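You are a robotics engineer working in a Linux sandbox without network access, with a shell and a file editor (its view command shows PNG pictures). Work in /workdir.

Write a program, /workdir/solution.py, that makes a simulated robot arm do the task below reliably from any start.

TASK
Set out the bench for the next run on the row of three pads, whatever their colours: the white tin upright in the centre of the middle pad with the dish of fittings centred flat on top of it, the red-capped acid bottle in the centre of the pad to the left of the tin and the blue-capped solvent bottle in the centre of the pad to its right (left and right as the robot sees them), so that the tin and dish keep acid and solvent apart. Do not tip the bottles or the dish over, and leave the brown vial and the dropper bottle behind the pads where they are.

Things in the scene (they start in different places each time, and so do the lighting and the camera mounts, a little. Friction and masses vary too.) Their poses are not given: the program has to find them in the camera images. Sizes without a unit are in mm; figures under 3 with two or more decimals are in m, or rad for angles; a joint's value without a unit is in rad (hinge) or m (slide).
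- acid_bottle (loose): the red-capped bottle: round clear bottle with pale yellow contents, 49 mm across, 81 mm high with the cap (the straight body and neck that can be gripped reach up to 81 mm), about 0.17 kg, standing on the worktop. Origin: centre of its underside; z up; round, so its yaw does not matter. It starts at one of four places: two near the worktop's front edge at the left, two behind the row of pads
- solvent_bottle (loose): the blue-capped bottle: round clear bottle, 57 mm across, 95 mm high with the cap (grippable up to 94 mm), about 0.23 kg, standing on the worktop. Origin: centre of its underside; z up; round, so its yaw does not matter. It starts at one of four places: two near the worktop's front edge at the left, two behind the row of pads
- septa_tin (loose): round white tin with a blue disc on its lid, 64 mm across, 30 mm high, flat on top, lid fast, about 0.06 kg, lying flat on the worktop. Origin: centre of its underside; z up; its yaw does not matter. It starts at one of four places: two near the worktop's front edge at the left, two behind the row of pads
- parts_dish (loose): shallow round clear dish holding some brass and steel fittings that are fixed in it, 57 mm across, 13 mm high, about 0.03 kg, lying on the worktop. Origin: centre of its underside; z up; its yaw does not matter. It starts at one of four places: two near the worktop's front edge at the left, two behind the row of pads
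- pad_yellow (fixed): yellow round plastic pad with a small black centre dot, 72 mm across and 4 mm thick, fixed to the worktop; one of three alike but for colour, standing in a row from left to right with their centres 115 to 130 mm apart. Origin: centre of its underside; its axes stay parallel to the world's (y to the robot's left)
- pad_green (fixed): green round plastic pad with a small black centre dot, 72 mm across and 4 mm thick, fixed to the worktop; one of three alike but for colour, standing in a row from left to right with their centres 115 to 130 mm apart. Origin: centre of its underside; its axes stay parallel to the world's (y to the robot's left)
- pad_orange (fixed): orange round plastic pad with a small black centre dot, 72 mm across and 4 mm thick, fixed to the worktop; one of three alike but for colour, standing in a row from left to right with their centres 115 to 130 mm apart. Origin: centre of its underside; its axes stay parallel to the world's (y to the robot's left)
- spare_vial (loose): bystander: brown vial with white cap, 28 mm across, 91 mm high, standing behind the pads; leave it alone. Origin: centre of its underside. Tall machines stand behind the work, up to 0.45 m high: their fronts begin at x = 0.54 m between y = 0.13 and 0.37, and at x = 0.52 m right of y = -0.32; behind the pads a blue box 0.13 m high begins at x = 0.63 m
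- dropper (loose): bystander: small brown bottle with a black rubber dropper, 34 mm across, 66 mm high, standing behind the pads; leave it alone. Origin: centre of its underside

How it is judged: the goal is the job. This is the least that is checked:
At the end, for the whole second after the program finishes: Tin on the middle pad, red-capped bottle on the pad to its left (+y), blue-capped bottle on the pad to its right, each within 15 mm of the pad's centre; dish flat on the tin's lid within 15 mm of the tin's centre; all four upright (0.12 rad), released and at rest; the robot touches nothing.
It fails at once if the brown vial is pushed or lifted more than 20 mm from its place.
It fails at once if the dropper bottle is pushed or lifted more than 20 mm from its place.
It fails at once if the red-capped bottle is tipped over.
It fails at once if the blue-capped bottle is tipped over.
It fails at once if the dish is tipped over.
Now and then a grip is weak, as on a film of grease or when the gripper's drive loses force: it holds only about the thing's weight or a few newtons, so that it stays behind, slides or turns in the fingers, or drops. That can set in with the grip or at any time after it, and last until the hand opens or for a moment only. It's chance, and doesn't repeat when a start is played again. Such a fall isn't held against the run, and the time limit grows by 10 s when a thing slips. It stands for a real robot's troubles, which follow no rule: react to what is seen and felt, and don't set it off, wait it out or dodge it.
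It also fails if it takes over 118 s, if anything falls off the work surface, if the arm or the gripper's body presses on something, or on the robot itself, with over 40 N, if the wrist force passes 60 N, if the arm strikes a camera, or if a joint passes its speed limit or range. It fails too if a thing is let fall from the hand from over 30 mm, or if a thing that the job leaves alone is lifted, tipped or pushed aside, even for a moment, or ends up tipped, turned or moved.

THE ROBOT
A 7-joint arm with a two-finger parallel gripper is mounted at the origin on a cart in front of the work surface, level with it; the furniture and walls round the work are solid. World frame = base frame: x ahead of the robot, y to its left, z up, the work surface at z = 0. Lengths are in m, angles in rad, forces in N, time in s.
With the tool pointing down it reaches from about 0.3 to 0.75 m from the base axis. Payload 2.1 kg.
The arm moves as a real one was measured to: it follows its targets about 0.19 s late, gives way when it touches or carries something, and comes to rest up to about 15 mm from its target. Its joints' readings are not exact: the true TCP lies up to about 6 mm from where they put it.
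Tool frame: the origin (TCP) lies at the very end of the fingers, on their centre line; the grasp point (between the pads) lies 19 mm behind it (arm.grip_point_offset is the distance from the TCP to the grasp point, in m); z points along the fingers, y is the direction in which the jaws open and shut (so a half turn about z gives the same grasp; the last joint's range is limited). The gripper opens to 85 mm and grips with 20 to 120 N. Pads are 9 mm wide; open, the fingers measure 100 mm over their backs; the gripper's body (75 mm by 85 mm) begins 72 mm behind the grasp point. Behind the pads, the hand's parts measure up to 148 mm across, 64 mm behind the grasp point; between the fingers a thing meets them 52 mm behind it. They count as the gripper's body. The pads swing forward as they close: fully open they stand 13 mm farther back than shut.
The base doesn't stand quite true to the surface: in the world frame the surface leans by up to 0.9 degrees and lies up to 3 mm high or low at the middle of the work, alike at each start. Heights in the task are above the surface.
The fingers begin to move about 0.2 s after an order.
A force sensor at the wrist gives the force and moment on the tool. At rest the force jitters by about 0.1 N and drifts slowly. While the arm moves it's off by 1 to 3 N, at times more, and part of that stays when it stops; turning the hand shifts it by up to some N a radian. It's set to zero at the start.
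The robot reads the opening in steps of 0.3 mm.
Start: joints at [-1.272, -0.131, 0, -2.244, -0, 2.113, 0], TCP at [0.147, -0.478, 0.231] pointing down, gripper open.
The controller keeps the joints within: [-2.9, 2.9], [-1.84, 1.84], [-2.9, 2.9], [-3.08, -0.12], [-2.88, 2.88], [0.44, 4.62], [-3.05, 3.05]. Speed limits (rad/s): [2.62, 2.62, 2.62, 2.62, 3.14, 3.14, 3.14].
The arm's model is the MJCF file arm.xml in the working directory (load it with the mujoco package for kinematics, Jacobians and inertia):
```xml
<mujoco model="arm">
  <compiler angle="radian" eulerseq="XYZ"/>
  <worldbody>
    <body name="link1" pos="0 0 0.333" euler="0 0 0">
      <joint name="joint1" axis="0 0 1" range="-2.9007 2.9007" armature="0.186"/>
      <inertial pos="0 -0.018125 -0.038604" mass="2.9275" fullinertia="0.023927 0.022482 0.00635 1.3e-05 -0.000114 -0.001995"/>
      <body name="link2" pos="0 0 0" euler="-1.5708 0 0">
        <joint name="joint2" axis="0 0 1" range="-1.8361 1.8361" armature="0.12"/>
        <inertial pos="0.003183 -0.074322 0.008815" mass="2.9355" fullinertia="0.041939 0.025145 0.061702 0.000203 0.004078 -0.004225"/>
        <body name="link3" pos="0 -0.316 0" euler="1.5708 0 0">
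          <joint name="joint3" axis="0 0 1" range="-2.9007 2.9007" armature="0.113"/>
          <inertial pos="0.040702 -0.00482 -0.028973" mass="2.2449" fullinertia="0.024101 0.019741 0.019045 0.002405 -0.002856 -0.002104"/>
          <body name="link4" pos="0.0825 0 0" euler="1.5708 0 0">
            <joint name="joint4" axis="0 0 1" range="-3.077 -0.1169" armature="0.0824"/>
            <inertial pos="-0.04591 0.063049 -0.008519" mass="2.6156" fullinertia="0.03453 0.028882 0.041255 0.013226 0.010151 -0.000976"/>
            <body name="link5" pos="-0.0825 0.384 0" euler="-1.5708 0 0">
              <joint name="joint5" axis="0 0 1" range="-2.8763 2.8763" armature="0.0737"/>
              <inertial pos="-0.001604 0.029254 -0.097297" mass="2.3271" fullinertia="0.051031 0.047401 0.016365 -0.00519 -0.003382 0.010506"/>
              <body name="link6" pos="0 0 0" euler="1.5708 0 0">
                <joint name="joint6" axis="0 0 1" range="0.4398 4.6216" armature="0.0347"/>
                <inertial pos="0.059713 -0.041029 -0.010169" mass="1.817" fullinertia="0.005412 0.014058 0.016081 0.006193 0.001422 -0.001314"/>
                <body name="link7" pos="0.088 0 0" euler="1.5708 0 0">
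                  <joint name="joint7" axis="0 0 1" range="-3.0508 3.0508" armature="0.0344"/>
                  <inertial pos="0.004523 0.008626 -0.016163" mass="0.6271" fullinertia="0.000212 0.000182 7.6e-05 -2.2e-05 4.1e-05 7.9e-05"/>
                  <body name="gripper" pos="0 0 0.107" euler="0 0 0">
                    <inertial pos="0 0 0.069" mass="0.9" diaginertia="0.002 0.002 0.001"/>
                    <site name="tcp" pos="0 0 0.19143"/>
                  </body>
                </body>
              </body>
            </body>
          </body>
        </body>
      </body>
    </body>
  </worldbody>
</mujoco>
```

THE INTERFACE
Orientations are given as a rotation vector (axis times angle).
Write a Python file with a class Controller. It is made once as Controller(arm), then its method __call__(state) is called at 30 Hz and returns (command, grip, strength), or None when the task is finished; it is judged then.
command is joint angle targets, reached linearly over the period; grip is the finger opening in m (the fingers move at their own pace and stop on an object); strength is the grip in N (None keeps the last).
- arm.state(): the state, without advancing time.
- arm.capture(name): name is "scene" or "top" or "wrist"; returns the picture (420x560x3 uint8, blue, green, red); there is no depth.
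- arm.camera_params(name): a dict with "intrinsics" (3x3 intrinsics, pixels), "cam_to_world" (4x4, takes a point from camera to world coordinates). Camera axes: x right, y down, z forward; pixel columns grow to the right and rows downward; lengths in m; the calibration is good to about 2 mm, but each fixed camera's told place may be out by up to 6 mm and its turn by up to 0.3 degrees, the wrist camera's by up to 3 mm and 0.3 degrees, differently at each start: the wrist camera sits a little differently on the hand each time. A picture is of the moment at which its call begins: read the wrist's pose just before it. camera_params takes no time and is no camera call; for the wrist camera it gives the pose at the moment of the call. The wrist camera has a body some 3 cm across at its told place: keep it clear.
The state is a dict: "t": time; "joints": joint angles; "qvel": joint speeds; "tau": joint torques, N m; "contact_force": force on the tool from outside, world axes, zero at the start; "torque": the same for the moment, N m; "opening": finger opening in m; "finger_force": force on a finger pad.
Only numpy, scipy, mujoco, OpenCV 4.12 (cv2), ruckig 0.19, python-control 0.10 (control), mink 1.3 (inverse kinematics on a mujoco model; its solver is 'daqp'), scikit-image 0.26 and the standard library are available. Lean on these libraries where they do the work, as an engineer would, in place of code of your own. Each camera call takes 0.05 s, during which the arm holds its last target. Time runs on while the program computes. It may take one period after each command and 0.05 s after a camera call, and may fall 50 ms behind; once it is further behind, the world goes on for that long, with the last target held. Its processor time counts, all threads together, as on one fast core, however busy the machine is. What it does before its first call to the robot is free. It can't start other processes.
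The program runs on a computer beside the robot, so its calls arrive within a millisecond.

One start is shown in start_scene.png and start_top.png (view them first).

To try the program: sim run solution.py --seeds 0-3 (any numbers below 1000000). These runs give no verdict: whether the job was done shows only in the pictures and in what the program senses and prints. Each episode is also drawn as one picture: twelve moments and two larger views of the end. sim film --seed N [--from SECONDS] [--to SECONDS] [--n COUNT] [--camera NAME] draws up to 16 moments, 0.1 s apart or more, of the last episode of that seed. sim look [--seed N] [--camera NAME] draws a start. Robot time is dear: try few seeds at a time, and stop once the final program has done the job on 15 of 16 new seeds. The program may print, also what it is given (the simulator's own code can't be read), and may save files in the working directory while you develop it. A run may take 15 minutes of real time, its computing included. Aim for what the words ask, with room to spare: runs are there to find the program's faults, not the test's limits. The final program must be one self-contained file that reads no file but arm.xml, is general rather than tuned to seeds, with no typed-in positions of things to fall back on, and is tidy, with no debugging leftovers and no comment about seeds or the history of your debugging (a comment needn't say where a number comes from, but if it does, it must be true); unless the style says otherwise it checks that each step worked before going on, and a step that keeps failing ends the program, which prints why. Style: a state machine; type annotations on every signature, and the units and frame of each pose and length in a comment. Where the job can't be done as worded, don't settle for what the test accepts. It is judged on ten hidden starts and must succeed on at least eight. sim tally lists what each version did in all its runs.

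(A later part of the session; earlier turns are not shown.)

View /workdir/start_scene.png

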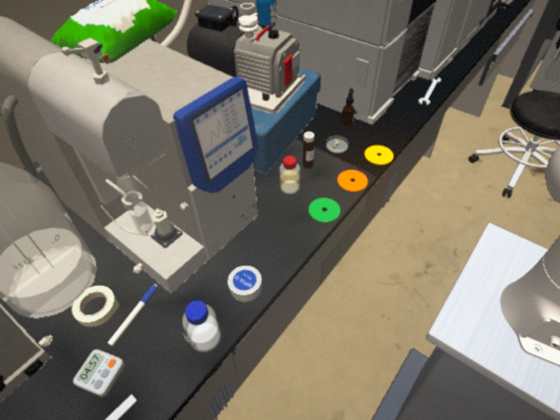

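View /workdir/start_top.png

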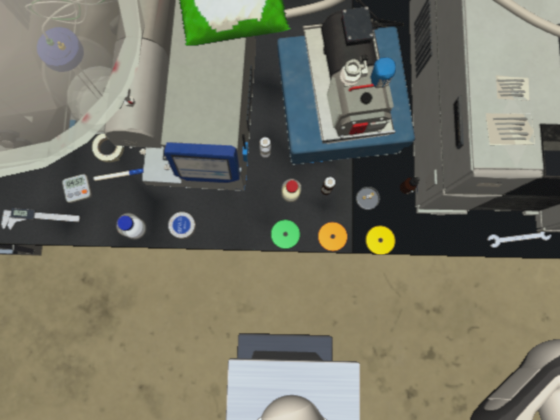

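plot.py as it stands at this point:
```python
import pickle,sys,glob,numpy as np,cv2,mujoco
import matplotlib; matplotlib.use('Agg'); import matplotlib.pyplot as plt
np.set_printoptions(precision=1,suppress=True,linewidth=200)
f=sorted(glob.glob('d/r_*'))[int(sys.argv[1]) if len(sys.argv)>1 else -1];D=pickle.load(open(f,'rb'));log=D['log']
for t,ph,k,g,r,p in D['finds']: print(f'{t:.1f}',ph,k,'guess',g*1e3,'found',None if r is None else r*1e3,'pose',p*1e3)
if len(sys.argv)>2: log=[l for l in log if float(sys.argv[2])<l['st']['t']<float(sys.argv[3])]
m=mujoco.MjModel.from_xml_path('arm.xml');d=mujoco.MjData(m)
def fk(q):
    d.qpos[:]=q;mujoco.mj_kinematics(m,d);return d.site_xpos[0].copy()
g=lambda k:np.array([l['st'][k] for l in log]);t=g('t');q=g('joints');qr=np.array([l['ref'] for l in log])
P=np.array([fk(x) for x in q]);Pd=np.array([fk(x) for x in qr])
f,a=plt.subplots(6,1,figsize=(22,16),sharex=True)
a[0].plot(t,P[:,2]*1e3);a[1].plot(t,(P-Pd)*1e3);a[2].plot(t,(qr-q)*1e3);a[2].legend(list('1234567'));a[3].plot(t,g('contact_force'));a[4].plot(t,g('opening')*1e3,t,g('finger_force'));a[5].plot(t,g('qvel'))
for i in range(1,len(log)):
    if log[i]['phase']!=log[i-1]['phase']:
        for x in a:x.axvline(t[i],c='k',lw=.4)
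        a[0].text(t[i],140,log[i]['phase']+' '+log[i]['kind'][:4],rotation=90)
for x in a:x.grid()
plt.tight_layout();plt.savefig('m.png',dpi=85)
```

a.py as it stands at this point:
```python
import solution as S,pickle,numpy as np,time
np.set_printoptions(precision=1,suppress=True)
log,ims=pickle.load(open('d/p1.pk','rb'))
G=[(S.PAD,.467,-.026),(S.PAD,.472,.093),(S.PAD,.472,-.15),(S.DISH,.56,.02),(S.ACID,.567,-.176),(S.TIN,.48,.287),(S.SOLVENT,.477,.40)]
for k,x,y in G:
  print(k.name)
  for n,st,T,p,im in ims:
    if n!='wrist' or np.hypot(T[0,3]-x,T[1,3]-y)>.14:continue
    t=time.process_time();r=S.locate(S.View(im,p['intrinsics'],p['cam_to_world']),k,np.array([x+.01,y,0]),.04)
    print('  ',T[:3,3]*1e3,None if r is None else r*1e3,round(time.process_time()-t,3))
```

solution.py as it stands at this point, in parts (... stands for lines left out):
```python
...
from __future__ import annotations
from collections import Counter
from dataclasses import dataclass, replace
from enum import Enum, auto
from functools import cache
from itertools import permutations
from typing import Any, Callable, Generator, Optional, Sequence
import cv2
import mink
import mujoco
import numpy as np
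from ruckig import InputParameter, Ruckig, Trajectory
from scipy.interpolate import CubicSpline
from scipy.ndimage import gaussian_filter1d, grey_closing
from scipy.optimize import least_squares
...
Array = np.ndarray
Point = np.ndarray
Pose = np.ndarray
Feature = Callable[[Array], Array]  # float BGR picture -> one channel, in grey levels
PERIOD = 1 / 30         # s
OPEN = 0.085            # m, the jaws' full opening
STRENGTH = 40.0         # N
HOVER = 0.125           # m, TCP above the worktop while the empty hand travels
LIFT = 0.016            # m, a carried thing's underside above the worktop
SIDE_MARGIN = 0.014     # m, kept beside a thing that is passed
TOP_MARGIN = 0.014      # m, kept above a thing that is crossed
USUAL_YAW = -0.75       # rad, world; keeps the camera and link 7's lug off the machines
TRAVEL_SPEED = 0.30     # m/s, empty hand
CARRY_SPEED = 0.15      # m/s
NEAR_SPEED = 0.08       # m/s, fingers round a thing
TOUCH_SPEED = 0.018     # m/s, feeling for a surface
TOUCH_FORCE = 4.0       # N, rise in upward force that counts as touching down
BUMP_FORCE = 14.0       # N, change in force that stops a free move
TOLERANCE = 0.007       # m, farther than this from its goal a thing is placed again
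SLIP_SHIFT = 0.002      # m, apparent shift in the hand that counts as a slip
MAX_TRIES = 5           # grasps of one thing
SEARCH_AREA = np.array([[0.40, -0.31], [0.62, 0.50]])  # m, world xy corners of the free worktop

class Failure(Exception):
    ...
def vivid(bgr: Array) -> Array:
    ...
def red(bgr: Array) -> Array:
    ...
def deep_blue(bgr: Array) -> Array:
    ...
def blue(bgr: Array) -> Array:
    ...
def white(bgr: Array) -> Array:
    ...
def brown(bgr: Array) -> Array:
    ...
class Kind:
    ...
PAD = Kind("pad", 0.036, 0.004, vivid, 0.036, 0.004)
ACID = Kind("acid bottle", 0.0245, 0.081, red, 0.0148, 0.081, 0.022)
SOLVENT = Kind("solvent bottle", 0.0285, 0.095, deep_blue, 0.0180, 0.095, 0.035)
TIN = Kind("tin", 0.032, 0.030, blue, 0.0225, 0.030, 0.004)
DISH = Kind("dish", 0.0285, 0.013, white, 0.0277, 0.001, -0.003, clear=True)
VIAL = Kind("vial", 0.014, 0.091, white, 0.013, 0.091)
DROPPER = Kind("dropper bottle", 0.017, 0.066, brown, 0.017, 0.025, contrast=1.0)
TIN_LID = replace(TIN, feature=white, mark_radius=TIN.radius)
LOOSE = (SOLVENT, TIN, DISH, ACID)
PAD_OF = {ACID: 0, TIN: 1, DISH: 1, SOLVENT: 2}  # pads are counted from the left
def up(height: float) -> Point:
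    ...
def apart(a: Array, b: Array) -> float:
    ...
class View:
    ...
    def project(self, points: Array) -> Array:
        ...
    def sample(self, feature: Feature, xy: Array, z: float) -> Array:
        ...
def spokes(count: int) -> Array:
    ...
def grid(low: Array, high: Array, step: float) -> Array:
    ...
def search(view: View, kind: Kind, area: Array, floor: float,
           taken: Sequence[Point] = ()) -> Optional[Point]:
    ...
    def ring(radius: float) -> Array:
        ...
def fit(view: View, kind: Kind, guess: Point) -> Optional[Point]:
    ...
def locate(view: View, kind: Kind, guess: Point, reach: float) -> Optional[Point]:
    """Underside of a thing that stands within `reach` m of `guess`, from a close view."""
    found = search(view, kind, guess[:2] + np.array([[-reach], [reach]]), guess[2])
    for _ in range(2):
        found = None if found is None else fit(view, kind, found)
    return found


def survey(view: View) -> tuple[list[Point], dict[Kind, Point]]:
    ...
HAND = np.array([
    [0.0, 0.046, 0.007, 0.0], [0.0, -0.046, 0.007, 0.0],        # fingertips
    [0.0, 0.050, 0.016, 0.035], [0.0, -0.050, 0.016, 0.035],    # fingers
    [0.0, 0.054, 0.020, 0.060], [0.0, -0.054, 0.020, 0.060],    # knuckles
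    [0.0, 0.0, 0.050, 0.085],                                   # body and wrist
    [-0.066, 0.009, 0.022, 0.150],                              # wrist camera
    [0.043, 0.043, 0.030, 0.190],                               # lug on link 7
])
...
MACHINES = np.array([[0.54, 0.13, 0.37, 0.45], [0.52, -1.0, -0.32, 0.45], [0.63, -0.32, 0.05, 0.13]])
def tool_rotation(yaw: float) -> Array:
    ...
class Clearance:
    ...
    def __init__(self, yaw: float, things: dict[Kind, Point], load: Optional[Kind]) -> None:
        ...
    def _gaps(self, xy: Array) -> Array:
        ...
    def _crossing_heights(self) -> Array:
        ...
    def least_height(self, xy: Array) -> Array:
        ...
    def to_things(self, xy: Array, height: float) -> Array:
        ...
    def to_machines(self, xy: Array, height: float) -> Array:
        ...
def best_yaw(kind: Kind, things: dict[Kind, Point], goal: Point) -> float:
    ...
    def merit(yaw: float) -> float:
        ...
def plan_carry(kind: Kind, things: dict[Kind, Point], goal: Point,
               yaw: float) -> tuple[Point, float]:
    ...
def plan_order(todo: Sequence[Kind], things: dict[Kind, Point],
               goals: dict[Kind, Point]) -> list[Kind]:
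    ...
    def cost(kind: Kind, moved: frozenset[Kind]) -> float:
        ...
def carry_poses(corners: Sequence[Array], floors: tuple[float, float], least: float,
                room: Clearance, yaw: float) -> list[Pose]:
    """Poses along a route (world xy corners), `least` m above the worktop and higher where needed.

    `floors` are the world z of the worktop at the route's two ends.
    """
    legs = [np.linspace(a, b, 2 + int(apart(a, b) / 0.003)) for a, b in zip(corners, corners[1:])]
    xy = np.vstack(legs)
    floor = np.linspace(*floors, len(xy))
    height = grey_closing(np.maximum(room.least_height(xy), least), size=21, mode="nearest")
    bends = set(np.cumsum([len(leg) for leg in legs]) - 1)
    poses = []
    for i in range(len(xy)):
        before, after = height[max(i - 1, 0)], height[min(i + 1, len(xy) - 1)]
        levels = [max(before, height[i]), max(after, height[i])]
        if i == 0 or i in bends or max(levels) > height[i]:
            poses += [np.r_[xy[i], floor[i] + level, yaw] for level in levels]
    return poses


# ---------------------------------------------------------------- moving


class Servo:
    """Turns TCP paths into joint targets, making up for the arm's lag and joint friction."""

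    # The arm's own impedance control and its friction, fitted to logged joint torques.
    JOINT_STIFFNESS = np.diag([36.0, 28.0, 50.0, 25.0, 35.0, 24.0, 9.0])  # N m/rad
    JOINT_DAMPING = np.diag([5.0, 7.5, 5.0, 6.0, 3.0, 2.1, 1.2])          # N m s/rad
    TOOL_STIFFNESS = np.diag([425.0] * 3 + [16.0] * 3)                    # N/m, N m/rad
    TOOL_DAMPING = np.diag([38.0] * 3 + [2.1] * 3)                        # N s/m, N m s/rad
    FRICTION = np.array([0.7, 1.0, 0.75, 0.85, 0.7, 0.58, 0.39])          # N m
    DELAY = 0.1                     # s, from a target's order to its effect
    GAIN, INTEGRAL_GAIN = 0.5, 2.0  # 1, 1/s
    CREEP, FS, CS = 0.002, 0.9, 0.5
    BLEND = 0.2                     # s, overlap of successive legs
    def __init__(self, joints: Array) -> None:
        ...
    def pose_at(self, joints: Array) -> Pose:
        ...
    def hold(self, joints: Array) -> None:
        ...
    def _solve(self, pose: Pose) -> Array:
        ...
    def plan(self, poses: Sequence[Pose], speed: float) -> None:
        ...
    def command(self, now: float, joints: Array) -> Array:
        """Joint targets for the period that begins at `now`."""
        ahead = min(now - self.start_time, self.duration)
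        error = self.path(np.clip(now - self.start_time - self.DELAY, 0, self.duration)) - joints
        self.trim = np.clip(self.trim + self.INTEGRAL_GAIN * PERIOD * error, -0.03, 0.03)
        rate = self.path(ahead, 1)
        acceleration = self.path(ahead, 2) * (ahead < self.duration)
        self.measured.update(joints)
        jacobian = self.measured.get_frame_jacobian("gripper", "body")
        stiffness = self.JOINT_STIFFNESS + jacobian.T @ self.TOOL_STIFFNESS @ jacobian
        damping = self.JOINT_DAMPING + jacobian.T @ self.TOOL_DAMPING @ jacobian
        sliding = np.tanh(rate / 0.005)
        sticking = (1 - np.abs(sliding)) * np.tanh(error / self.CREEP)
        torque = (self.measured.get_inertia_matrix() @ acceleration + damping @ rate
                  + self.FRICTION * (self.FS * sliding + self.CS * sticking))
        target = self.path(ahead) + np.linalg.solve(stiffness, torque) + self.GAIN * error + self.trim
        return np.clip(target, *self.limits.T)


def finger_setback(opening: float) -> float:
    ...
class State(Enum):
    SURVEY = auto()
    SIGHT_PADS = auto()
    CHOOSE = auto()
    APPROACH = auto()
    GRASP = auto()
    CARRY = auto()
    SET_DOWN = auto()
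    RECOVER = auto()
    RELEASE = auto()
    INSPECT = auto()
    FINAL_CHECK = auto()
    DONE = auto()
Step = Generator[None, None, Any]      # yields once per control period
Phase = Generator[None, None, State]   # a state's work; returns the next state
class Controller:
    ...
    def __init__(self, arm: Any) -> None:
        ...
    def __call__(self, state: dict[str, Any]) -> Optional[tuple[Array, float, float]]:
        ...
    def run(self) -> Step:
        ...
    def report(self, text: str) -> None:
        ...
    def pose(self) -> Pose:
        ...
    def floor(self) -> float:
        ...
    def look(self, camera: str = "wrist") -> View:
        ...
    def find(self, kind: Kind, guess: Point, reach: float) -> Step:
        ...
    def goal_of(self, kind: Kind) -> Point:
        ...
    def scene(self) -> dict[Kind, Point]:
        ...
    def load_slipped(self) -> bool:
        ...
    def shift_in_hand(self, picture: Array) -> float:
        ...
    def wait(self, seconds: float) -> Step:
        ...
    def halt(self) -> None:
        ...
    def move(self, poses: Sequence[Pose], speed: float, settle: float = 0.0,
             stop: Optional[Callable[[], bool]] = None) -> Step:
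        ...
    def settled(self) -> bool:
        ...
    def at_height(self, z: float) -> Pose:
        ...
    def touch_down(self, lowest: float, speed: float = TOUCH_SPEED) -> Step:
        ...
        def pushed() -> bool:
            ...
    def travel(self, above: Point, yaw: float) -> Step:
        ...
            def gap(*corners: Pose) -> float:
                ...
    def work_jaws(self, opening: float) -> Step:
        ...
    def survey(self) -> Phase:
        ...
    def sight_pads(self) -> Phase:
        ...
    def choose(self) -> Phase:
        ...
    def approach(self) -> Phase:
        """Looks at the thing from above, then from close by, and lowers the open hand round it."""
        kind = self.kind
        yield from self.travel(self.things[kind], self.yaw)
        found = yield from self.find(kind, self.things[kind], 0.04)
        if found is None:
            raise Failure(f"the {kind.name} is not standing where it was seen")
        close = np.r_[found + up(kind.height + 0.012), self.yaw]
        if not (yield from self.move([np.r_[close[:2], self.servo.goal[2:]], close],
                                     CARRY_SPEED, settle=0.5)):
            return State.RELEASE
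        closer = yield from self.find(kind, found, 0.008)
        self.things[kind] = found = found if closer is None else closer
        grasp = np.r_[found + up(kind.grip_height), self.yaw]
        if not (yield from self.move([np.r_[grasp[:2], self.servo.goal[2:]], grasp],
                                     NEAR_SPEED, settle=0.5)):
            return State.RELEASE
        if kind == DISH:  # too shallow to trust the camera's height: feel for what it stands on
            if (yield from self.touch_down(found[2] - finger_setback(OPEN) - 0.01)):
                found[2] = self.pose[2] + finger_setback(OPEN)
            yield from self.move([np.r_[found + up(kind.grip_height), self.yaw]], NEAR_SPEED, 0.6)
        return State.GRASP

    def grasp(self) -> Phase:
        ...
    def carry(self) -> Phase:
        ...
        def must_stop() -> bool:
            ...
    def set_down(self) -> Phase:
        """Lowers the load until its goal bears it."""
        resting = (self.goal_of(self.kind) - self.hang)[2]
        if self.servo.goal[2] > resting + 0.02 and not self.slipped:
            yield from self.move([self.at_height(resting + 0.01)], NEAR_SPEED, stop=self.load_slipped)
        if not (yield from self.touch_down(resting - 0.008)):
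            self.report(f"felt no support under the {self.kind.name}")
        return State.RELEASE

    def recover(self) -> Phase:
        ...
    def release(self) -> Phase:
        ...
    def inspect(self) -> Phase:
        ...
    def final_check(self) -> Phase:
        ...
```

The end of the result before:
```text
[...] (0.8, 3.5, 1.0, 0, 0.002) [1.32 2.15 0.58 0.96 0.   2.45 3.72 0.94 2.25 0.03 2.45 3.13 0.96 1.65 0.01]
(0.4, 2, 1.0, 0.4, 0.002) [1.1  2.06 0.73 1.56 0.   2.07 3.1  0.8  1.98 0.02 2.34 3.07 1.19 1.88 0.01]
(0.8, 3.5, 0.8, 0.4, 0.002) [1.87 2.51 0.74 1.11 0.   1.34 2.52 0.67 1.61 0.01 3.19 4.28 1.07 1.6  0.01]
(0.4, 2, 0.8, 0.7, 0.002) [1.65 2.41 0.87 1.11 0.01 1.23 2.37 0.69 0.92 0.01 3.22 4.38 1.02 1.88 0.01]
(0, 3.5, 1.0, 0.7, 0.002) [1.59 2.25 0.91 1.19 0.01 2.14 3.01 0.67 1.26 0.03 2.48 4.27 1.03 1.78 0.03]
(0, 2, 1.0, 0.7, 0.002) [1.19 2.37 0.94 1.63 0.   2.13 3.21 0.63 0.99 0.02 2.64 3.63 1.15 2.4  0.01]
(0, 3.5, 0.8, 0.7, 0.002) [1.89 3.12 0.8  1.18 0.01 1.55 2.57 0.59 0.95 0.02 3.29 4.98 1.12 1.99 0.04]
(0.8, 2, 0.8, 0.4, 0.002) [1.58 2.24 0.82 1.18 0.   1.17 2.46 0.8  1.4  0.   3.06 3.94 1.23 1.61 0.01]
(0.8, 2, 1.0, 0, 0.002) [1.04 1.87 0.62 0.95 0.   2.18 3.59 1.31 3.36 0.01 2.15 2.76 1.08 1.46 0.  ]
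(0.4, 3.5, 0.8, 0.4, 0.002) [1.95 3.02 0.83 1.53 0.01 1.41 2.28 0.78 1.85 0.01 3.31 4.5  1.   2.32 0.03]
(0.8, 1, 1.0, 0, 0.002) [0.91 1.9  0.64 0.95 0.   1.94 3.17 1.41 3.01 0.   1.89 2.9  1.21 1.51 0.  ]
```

```bash
cd /workdir; python - <<'E'
s=open('solution.py').read()
s=s.replace("0.5, 2.0  # 1, 1/s\n    CREEP, FS, CS = 0.002, 0.9, 0.5\n","0.5, 1.6  # 1, 1/s; the delay allows little more\n")
s=s.replace("error / self.CREEP","error / 0.002").replace("self.FS *","0.95 *").replace("self.CS *","0.65 *")
s=s.replace("TOUCH_FORCE = 4.0 ","TOUCH_FORCE = 3.5 ")
s=s.replace("resting - 0.008","resting - 0.014").replace("finger_setback(OPEN) - 0.01)","finger_setback(OPEN) - 0.014)")
s=s.replace('''        found = None if found is None else fit(view, kind, found)
    return found
''','''        found = None if found is None else fit(view, kind, found)
    return found if found is not None and abs(found[2] - guess[2]) < 0.015 else None
''')
open('solution.py','w').write(s)
E
sed -i 's/-2\*PERIOD/-sv.DELAY/' devtail.py; cat solution.py devtail.py > dev.py; sim run dev.py --seeds 1; python plot.py
```

View /workdir/m.png

```text
seed 1: stopped at 60.78 s: the program stopped with an error, or used up its computing time (60.78 s, 0.17 s of it while the program computed)
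  peaks (forces smoothed over 0.04 s; joint_speed as a share of its limit): {'wrist_N': 10.53, 'joint_speed': 0.28}
  printed:
    Traceback (most recent call last):
      File "/workdir/dev.py", line 840, in __call__
        pickle.dump(dict(log=s.log,ims=s.arm.ims,finds=s.finds),open(f,'wb'))
        ~~~~~~~~~~~^^^^^^^^^^^^^^^^^^^^^^^^^^^^^^^^^^^^^^^^^^^^^^^^^^^^^^^^^^
    OSError: [Errno 27] File too large
     19.2 s: the solvent bottle is 3.9 mm from its goal
     31.5 s: the tin is 5.0 mm from its goal
     46.7 s: the acid bottle is 2.0 mm from its goal
     51.8 s: stopped by a bump
     59.9 s: the dish is 2.7 mm from its goal
     60.6 s: the bench is set out
    d/r_1799219849.pk
seed 1 drawn, picture: /workdir/pics/film_6_1.png
1 run
Traceback (most recent call last):
  File "/workdir/plot.py", line 4, in <module>
    f=sorted(glob.glob('d/r_*'))[int(sys.argv[1]) if len(sys.argv)>1 else -1];D=pickle.load(open(f,'rb'));log=D['log']
                                                                                ~~~~~~~~~~~^^^^^^^^^^^^^^
_pickle.UnpicklingError: pickle data was truncated
```

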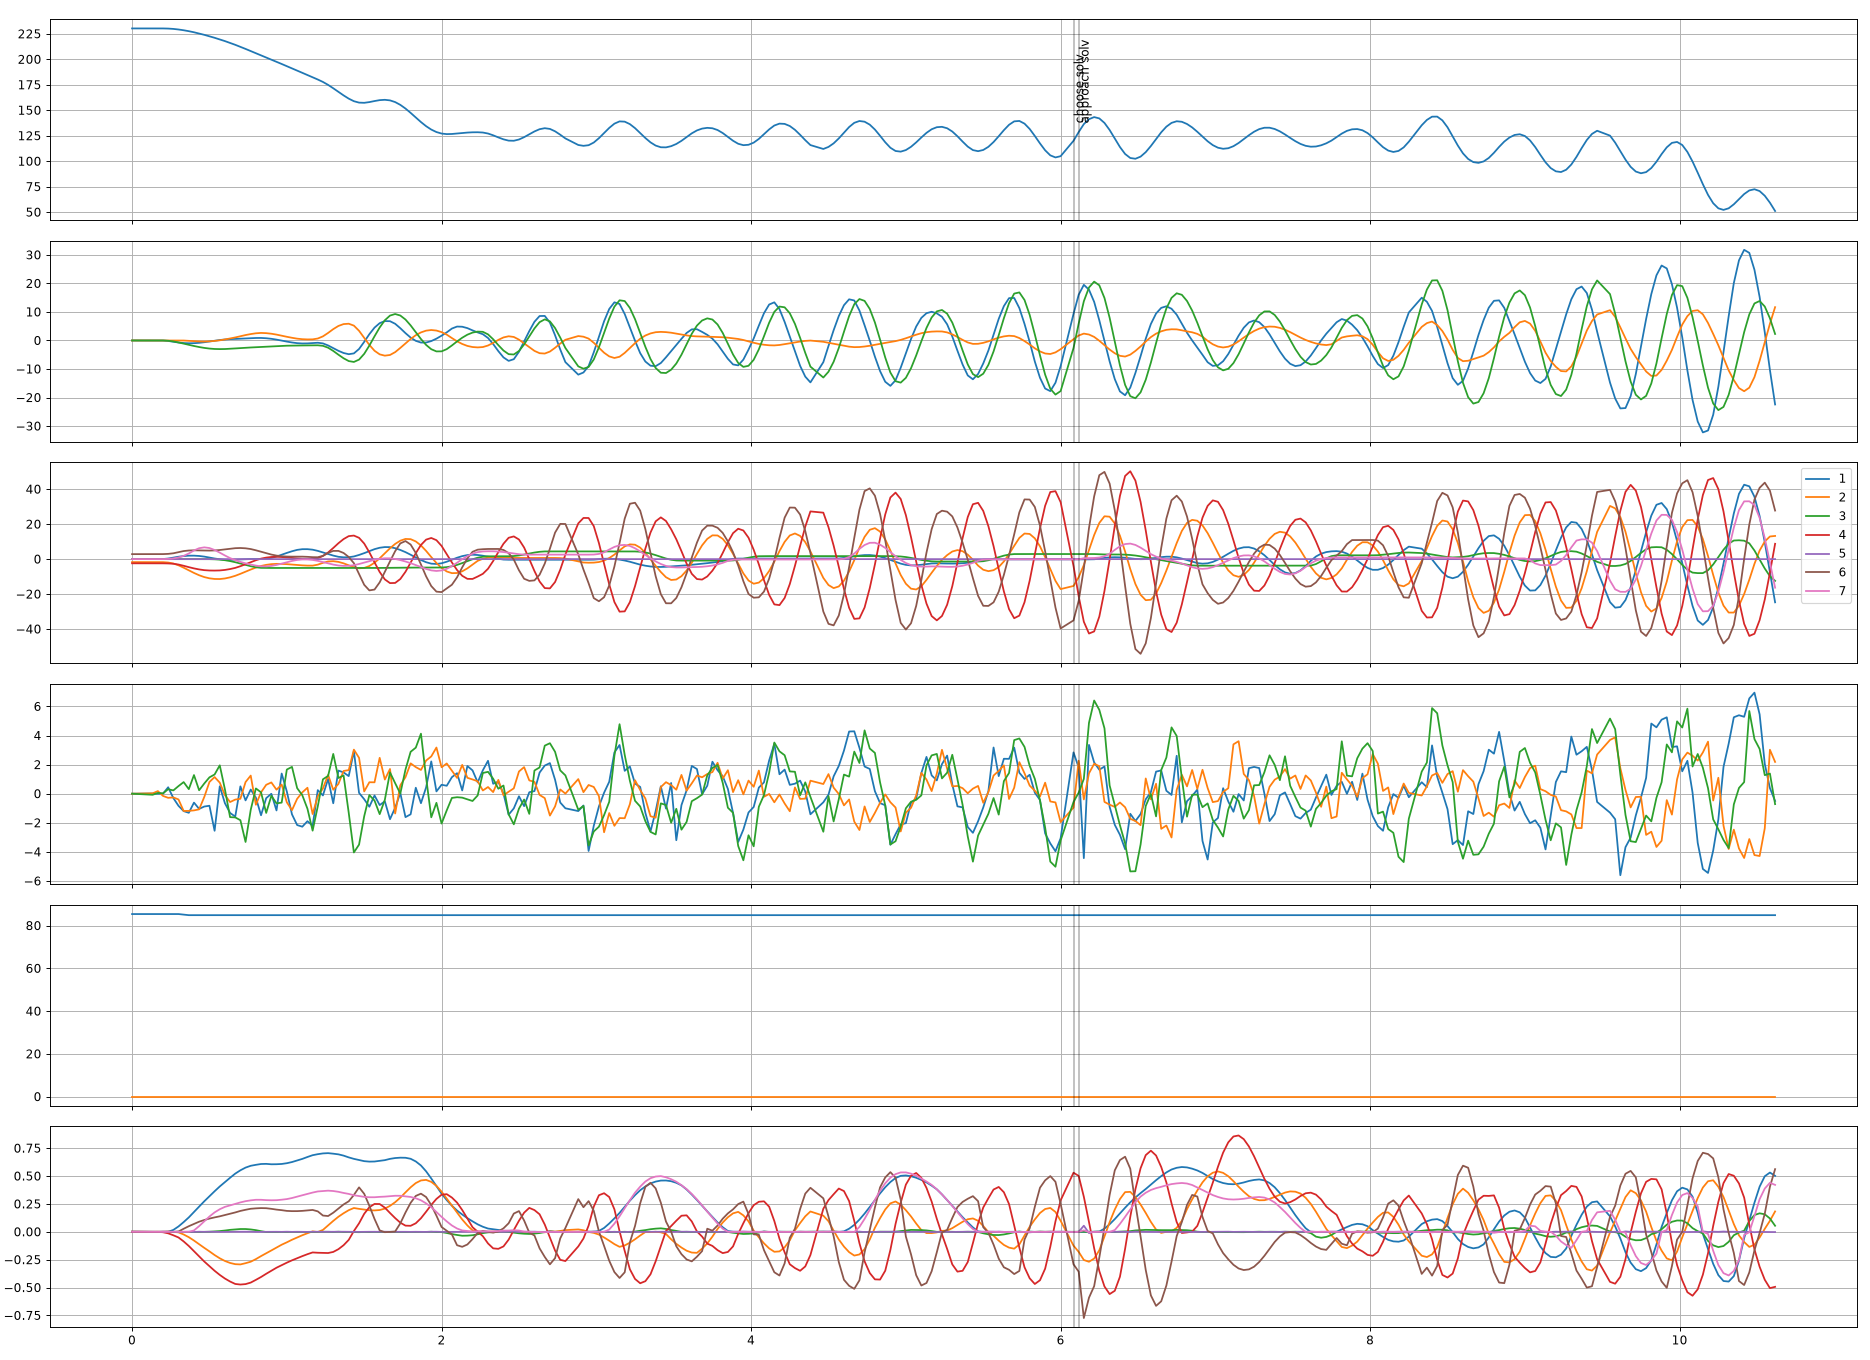

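```bash
cd /workdir; ls -la d; rm d/r_1799219849.pk; sed -i "s/im=im,phase/im=cv2.imencode('.jpg',im,[cv2.IMWRITE_JPEG_QUALITY,96,cv2.IMWRITE_JPEG_SAMPLING_FACTOR,cv2.IMWRITE_JPEG_SAMPLING_FACTOR_444])[1],phase/" devtail.py;  cat solution.py devtail.py > dev.py; sim run dev.py --seeds 3; python plot.py
```

View /workdir/pics/film_6_1.png

View /workdir/m.png

```text
total 97408
drwxr-xr-x 2 agent agent     4096 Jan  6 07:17 .
drwxr-xr-x 6 agent agent     4096 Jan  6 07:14 ..
-rw-r--r-- 1 agent agent  2118451 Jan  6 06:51 p0_1799218315.30.pk
-rw-r--r-- 1 agent agent  2118451 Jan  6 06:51 p0_1799218315.39.pk
-rw-r--r-- 1 agent agent 21809877 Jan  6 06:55 p1.pk
-rw-r--r-- 1 agent agent  6572970 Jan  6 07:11 r_1799219520.pk
-rw-r--r-- 1 agent agent 67108864 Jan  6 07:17 r_1799219849.pk
seed 3: ran (61.61 s, 0.16 s of it while the program computed)
  peaks (forces smoothed over 0.04 s; joint_speed as a share of its limit): {'wrist_N': 9.52, 'joint_speed': 0.26}
  printed:
     21.2 s: the solvent bottle is 4.0 mm from its goal
     34.7 s: the tin is 5.0 mm from its goal
     48.1 s: the dish is 2.5 mm from its goal
     59.0 s: the acid bottle is 4.2 mm from its goal
     60.1 s: the bench is set out
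    d/r_1799220085.pk
seed 3 drawn, picture: /workdir/pics/film_7_3.png
1 run
2.4 sight_pads pad guess [ 472.  -170.5    0. ] found [ 473.  -171.8   -1.2] pose [ 471.7 -169.7  125.1 -749.4]
3.6 sight_pads pad guess [470.  -47.3  -1.2] found [472.1 -46.5  -0.6] pose [ 469.7  -47.3  124.9 -749.8]
4.8 sight_pads pad guess [473.6  79.5  -0.6] found [474.   80.    0.8] pose [ 473.5   79.7  124.1 -749.6]
7.0 approach solvent bottle guess [471.5 394.4  -0.3] found [475.8 394.3   4.2] pose [ 470.6  394.9  125.5 -749.3]
7.8 approach solvent bottle guess [475.8 394.3   4.2] found [475.2 394.6   4.8] pose [ 476.1  394.1  111.7 -751.7]
21.2 inspect solvent bottle guess [ 474.8 -174.9    2.8] found [ 474.  -175.6    3.7] pose [ 474.8 -174.9  125.5 -748.5]
22.8 approach tin guess [ 560.  -178.6   -0.3] found [ 559.6 -179.6   -2.3] pose [ 560.2 -178.3  125.5 -600.7]
24.0 approach tin guess [ 559.6 -179.6   -2.3] found [ 559.6 -176.5   -0.9] pose [ 559.9 -179.4   39.8 -600.4]
34.7 inspect tin guess [473.5 -47.1   3.4] found [474.2 -51.1   2.5] pose [ 473.5  -47.1  124.7 -599.7]
36.4 approach dish guess [570.5  17.9  -0.3] found [570.7  17.3   0.1] pose [ 570.5   18.3  125.4 -599.7]
37.7 approach dish guess [570.7  17.3   0.1] found [570.2  20.7  -0.2] pose [ 571.1   17.4   25.3 -601.3]
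48.1 inspect dish guess [476.3 -52.5  32.5] found None pose [ 476.3  -52.5  124.6 -600.4]
50.5 approach acid bottle guess [474.5 286.4  -0.3] found [474.9 287.8   9.8] pose [ 473.7  286.8  125.1 -449.1]
51.3 approach acid bottle guess [474.9 287.8   9.8] found [474.  288.6  11.1] pose [ 475.   287.7  103.1 -449.8]
59.0 inspect acid bottle guess [475.7  78.1   4.8] found [476.   76.3  10.9] pose [ 475.7   78.1  125.3 -449.9]
```

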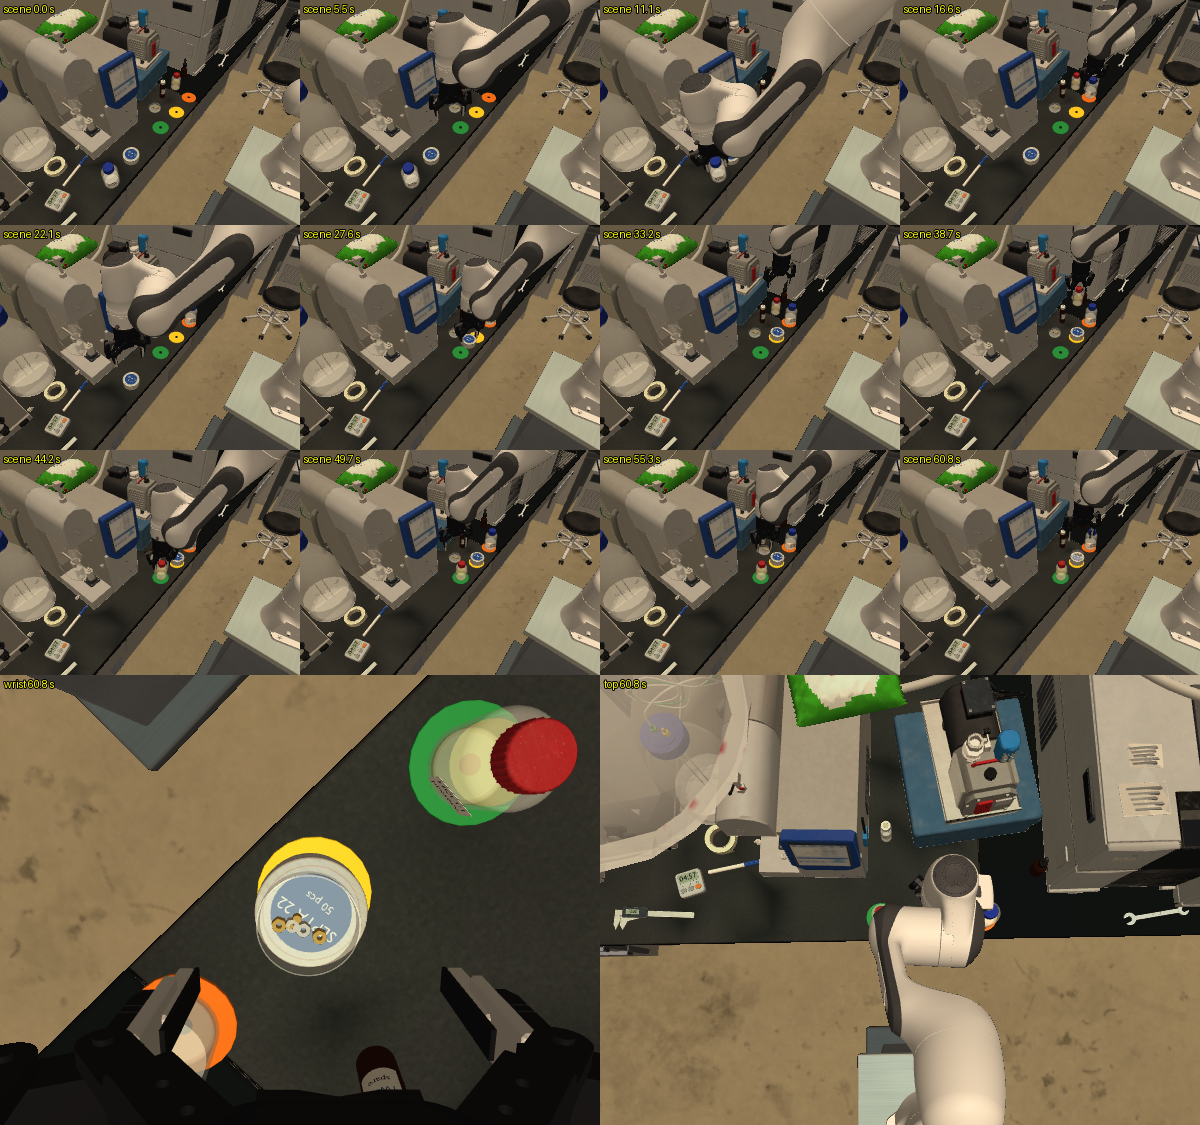

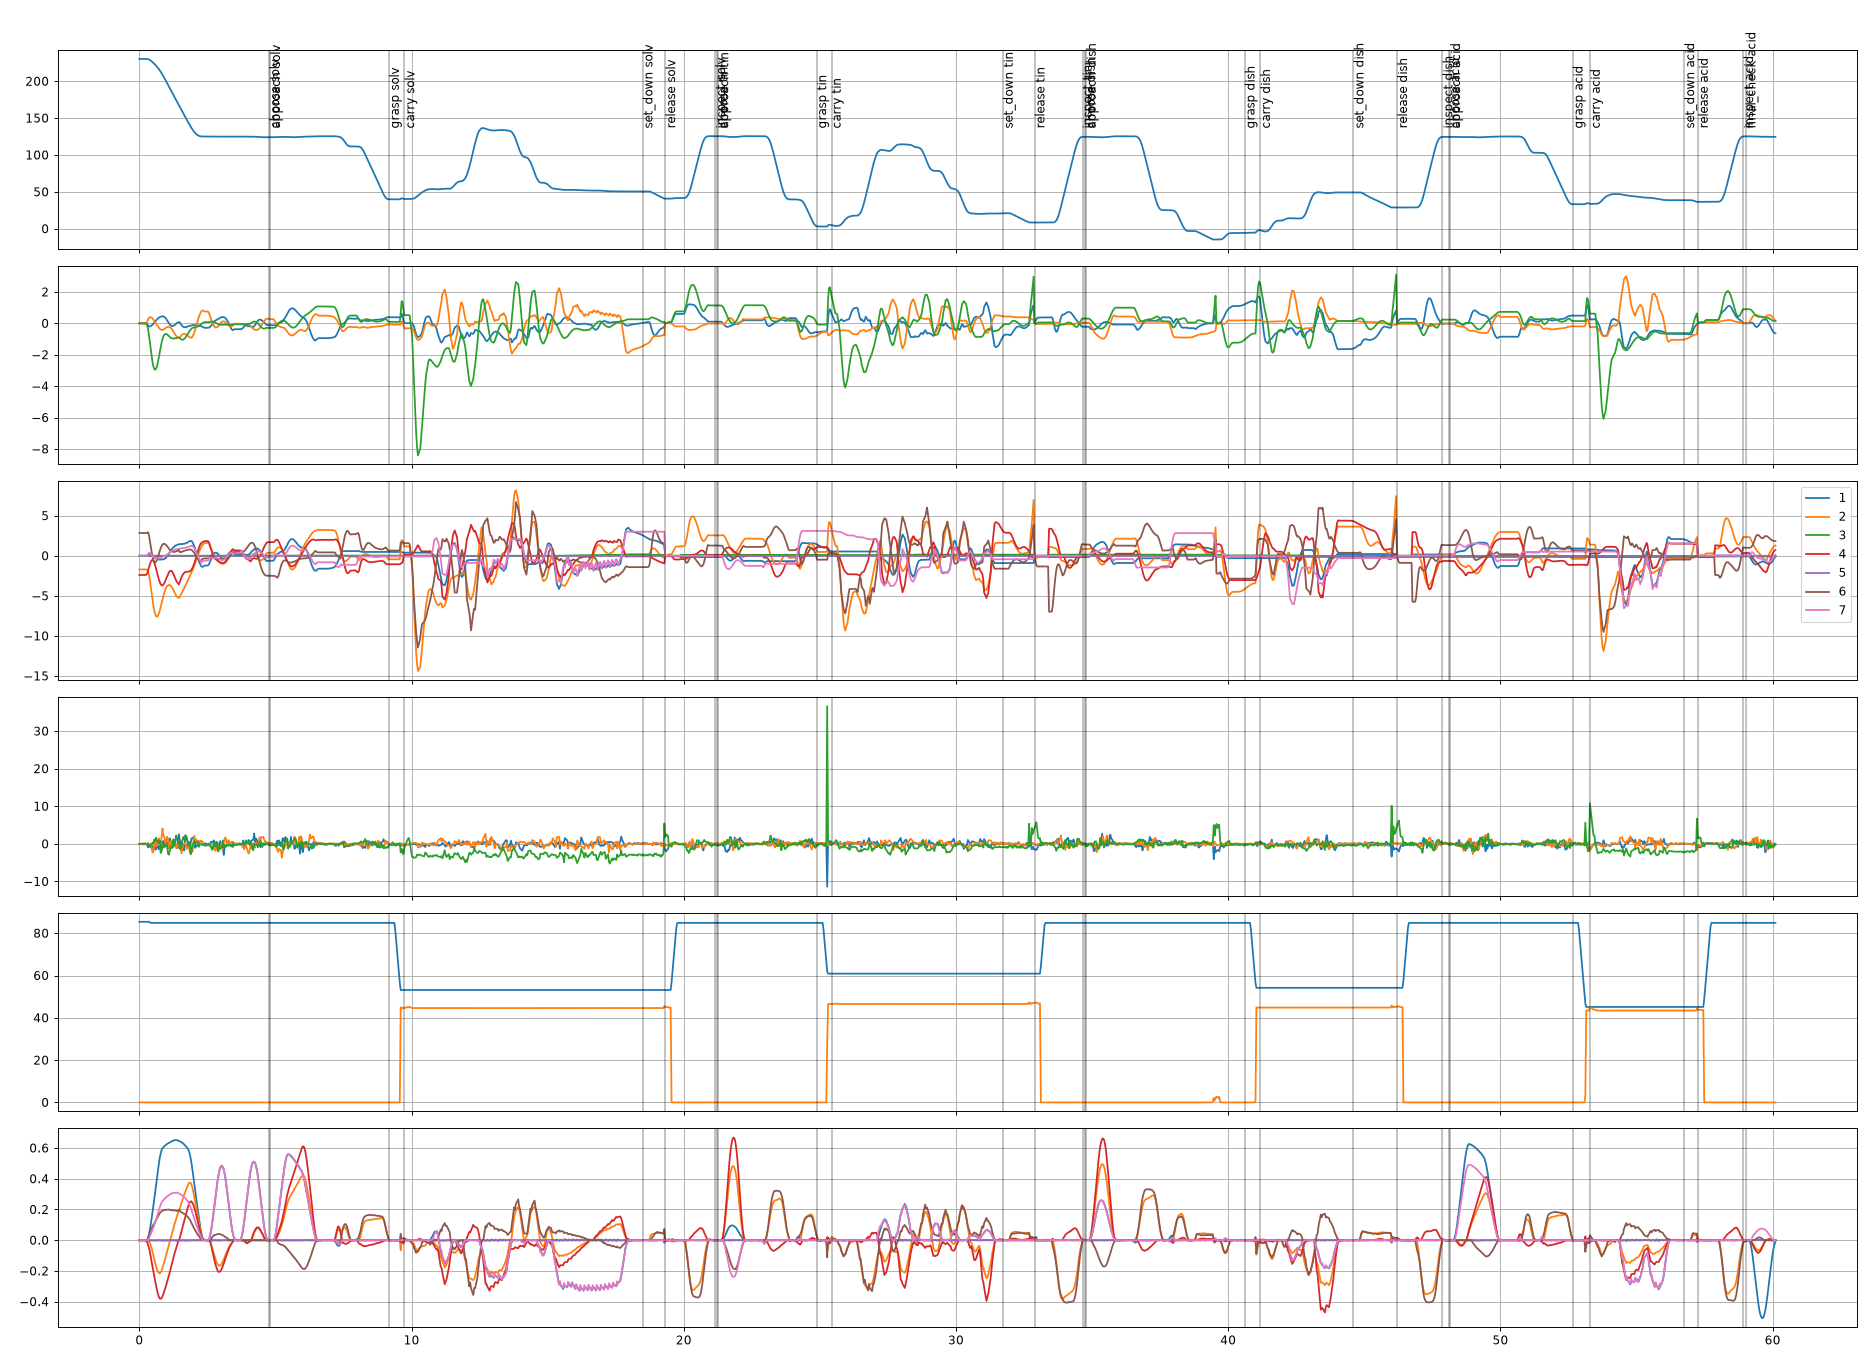

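```bash
cd /workdir; cat > a.py <<'E'
import pickle,glob,numpy as np,cv2
D=pickle.load(open(sorted(glob.glob('d/r_*'))[-1],'rb'));rows=[]
for k in ('solvent bottle','acid bottle','tin','dish'):
    I=[i for i in D['ims'] if i['kind']==k and i['phase'] in('grasp','carry')]
    J=[i for i in D['ims'] if i['kind']==k and i['phase'] in('inspect',)]
    rows.append(np.hstack([cv2.imdecode(i['im'],1)[120:,150:470] for i in [I[j] for j in np.linspace(0,len(I)-1,5).astype(int)]+J[:1]]))
cv2.imwrite('m.png',np.vstack(rows))
cv2.imwrite('m2.png',cv2.resize(cv2.imdecode(J[0]['im'],1)[130:330,200:400],None,fx=4,fy=4,interpolation=cv2.INTER_CUBIC))
E
python a.py
```

View /workdir/m.png

View /workdir/m2.png

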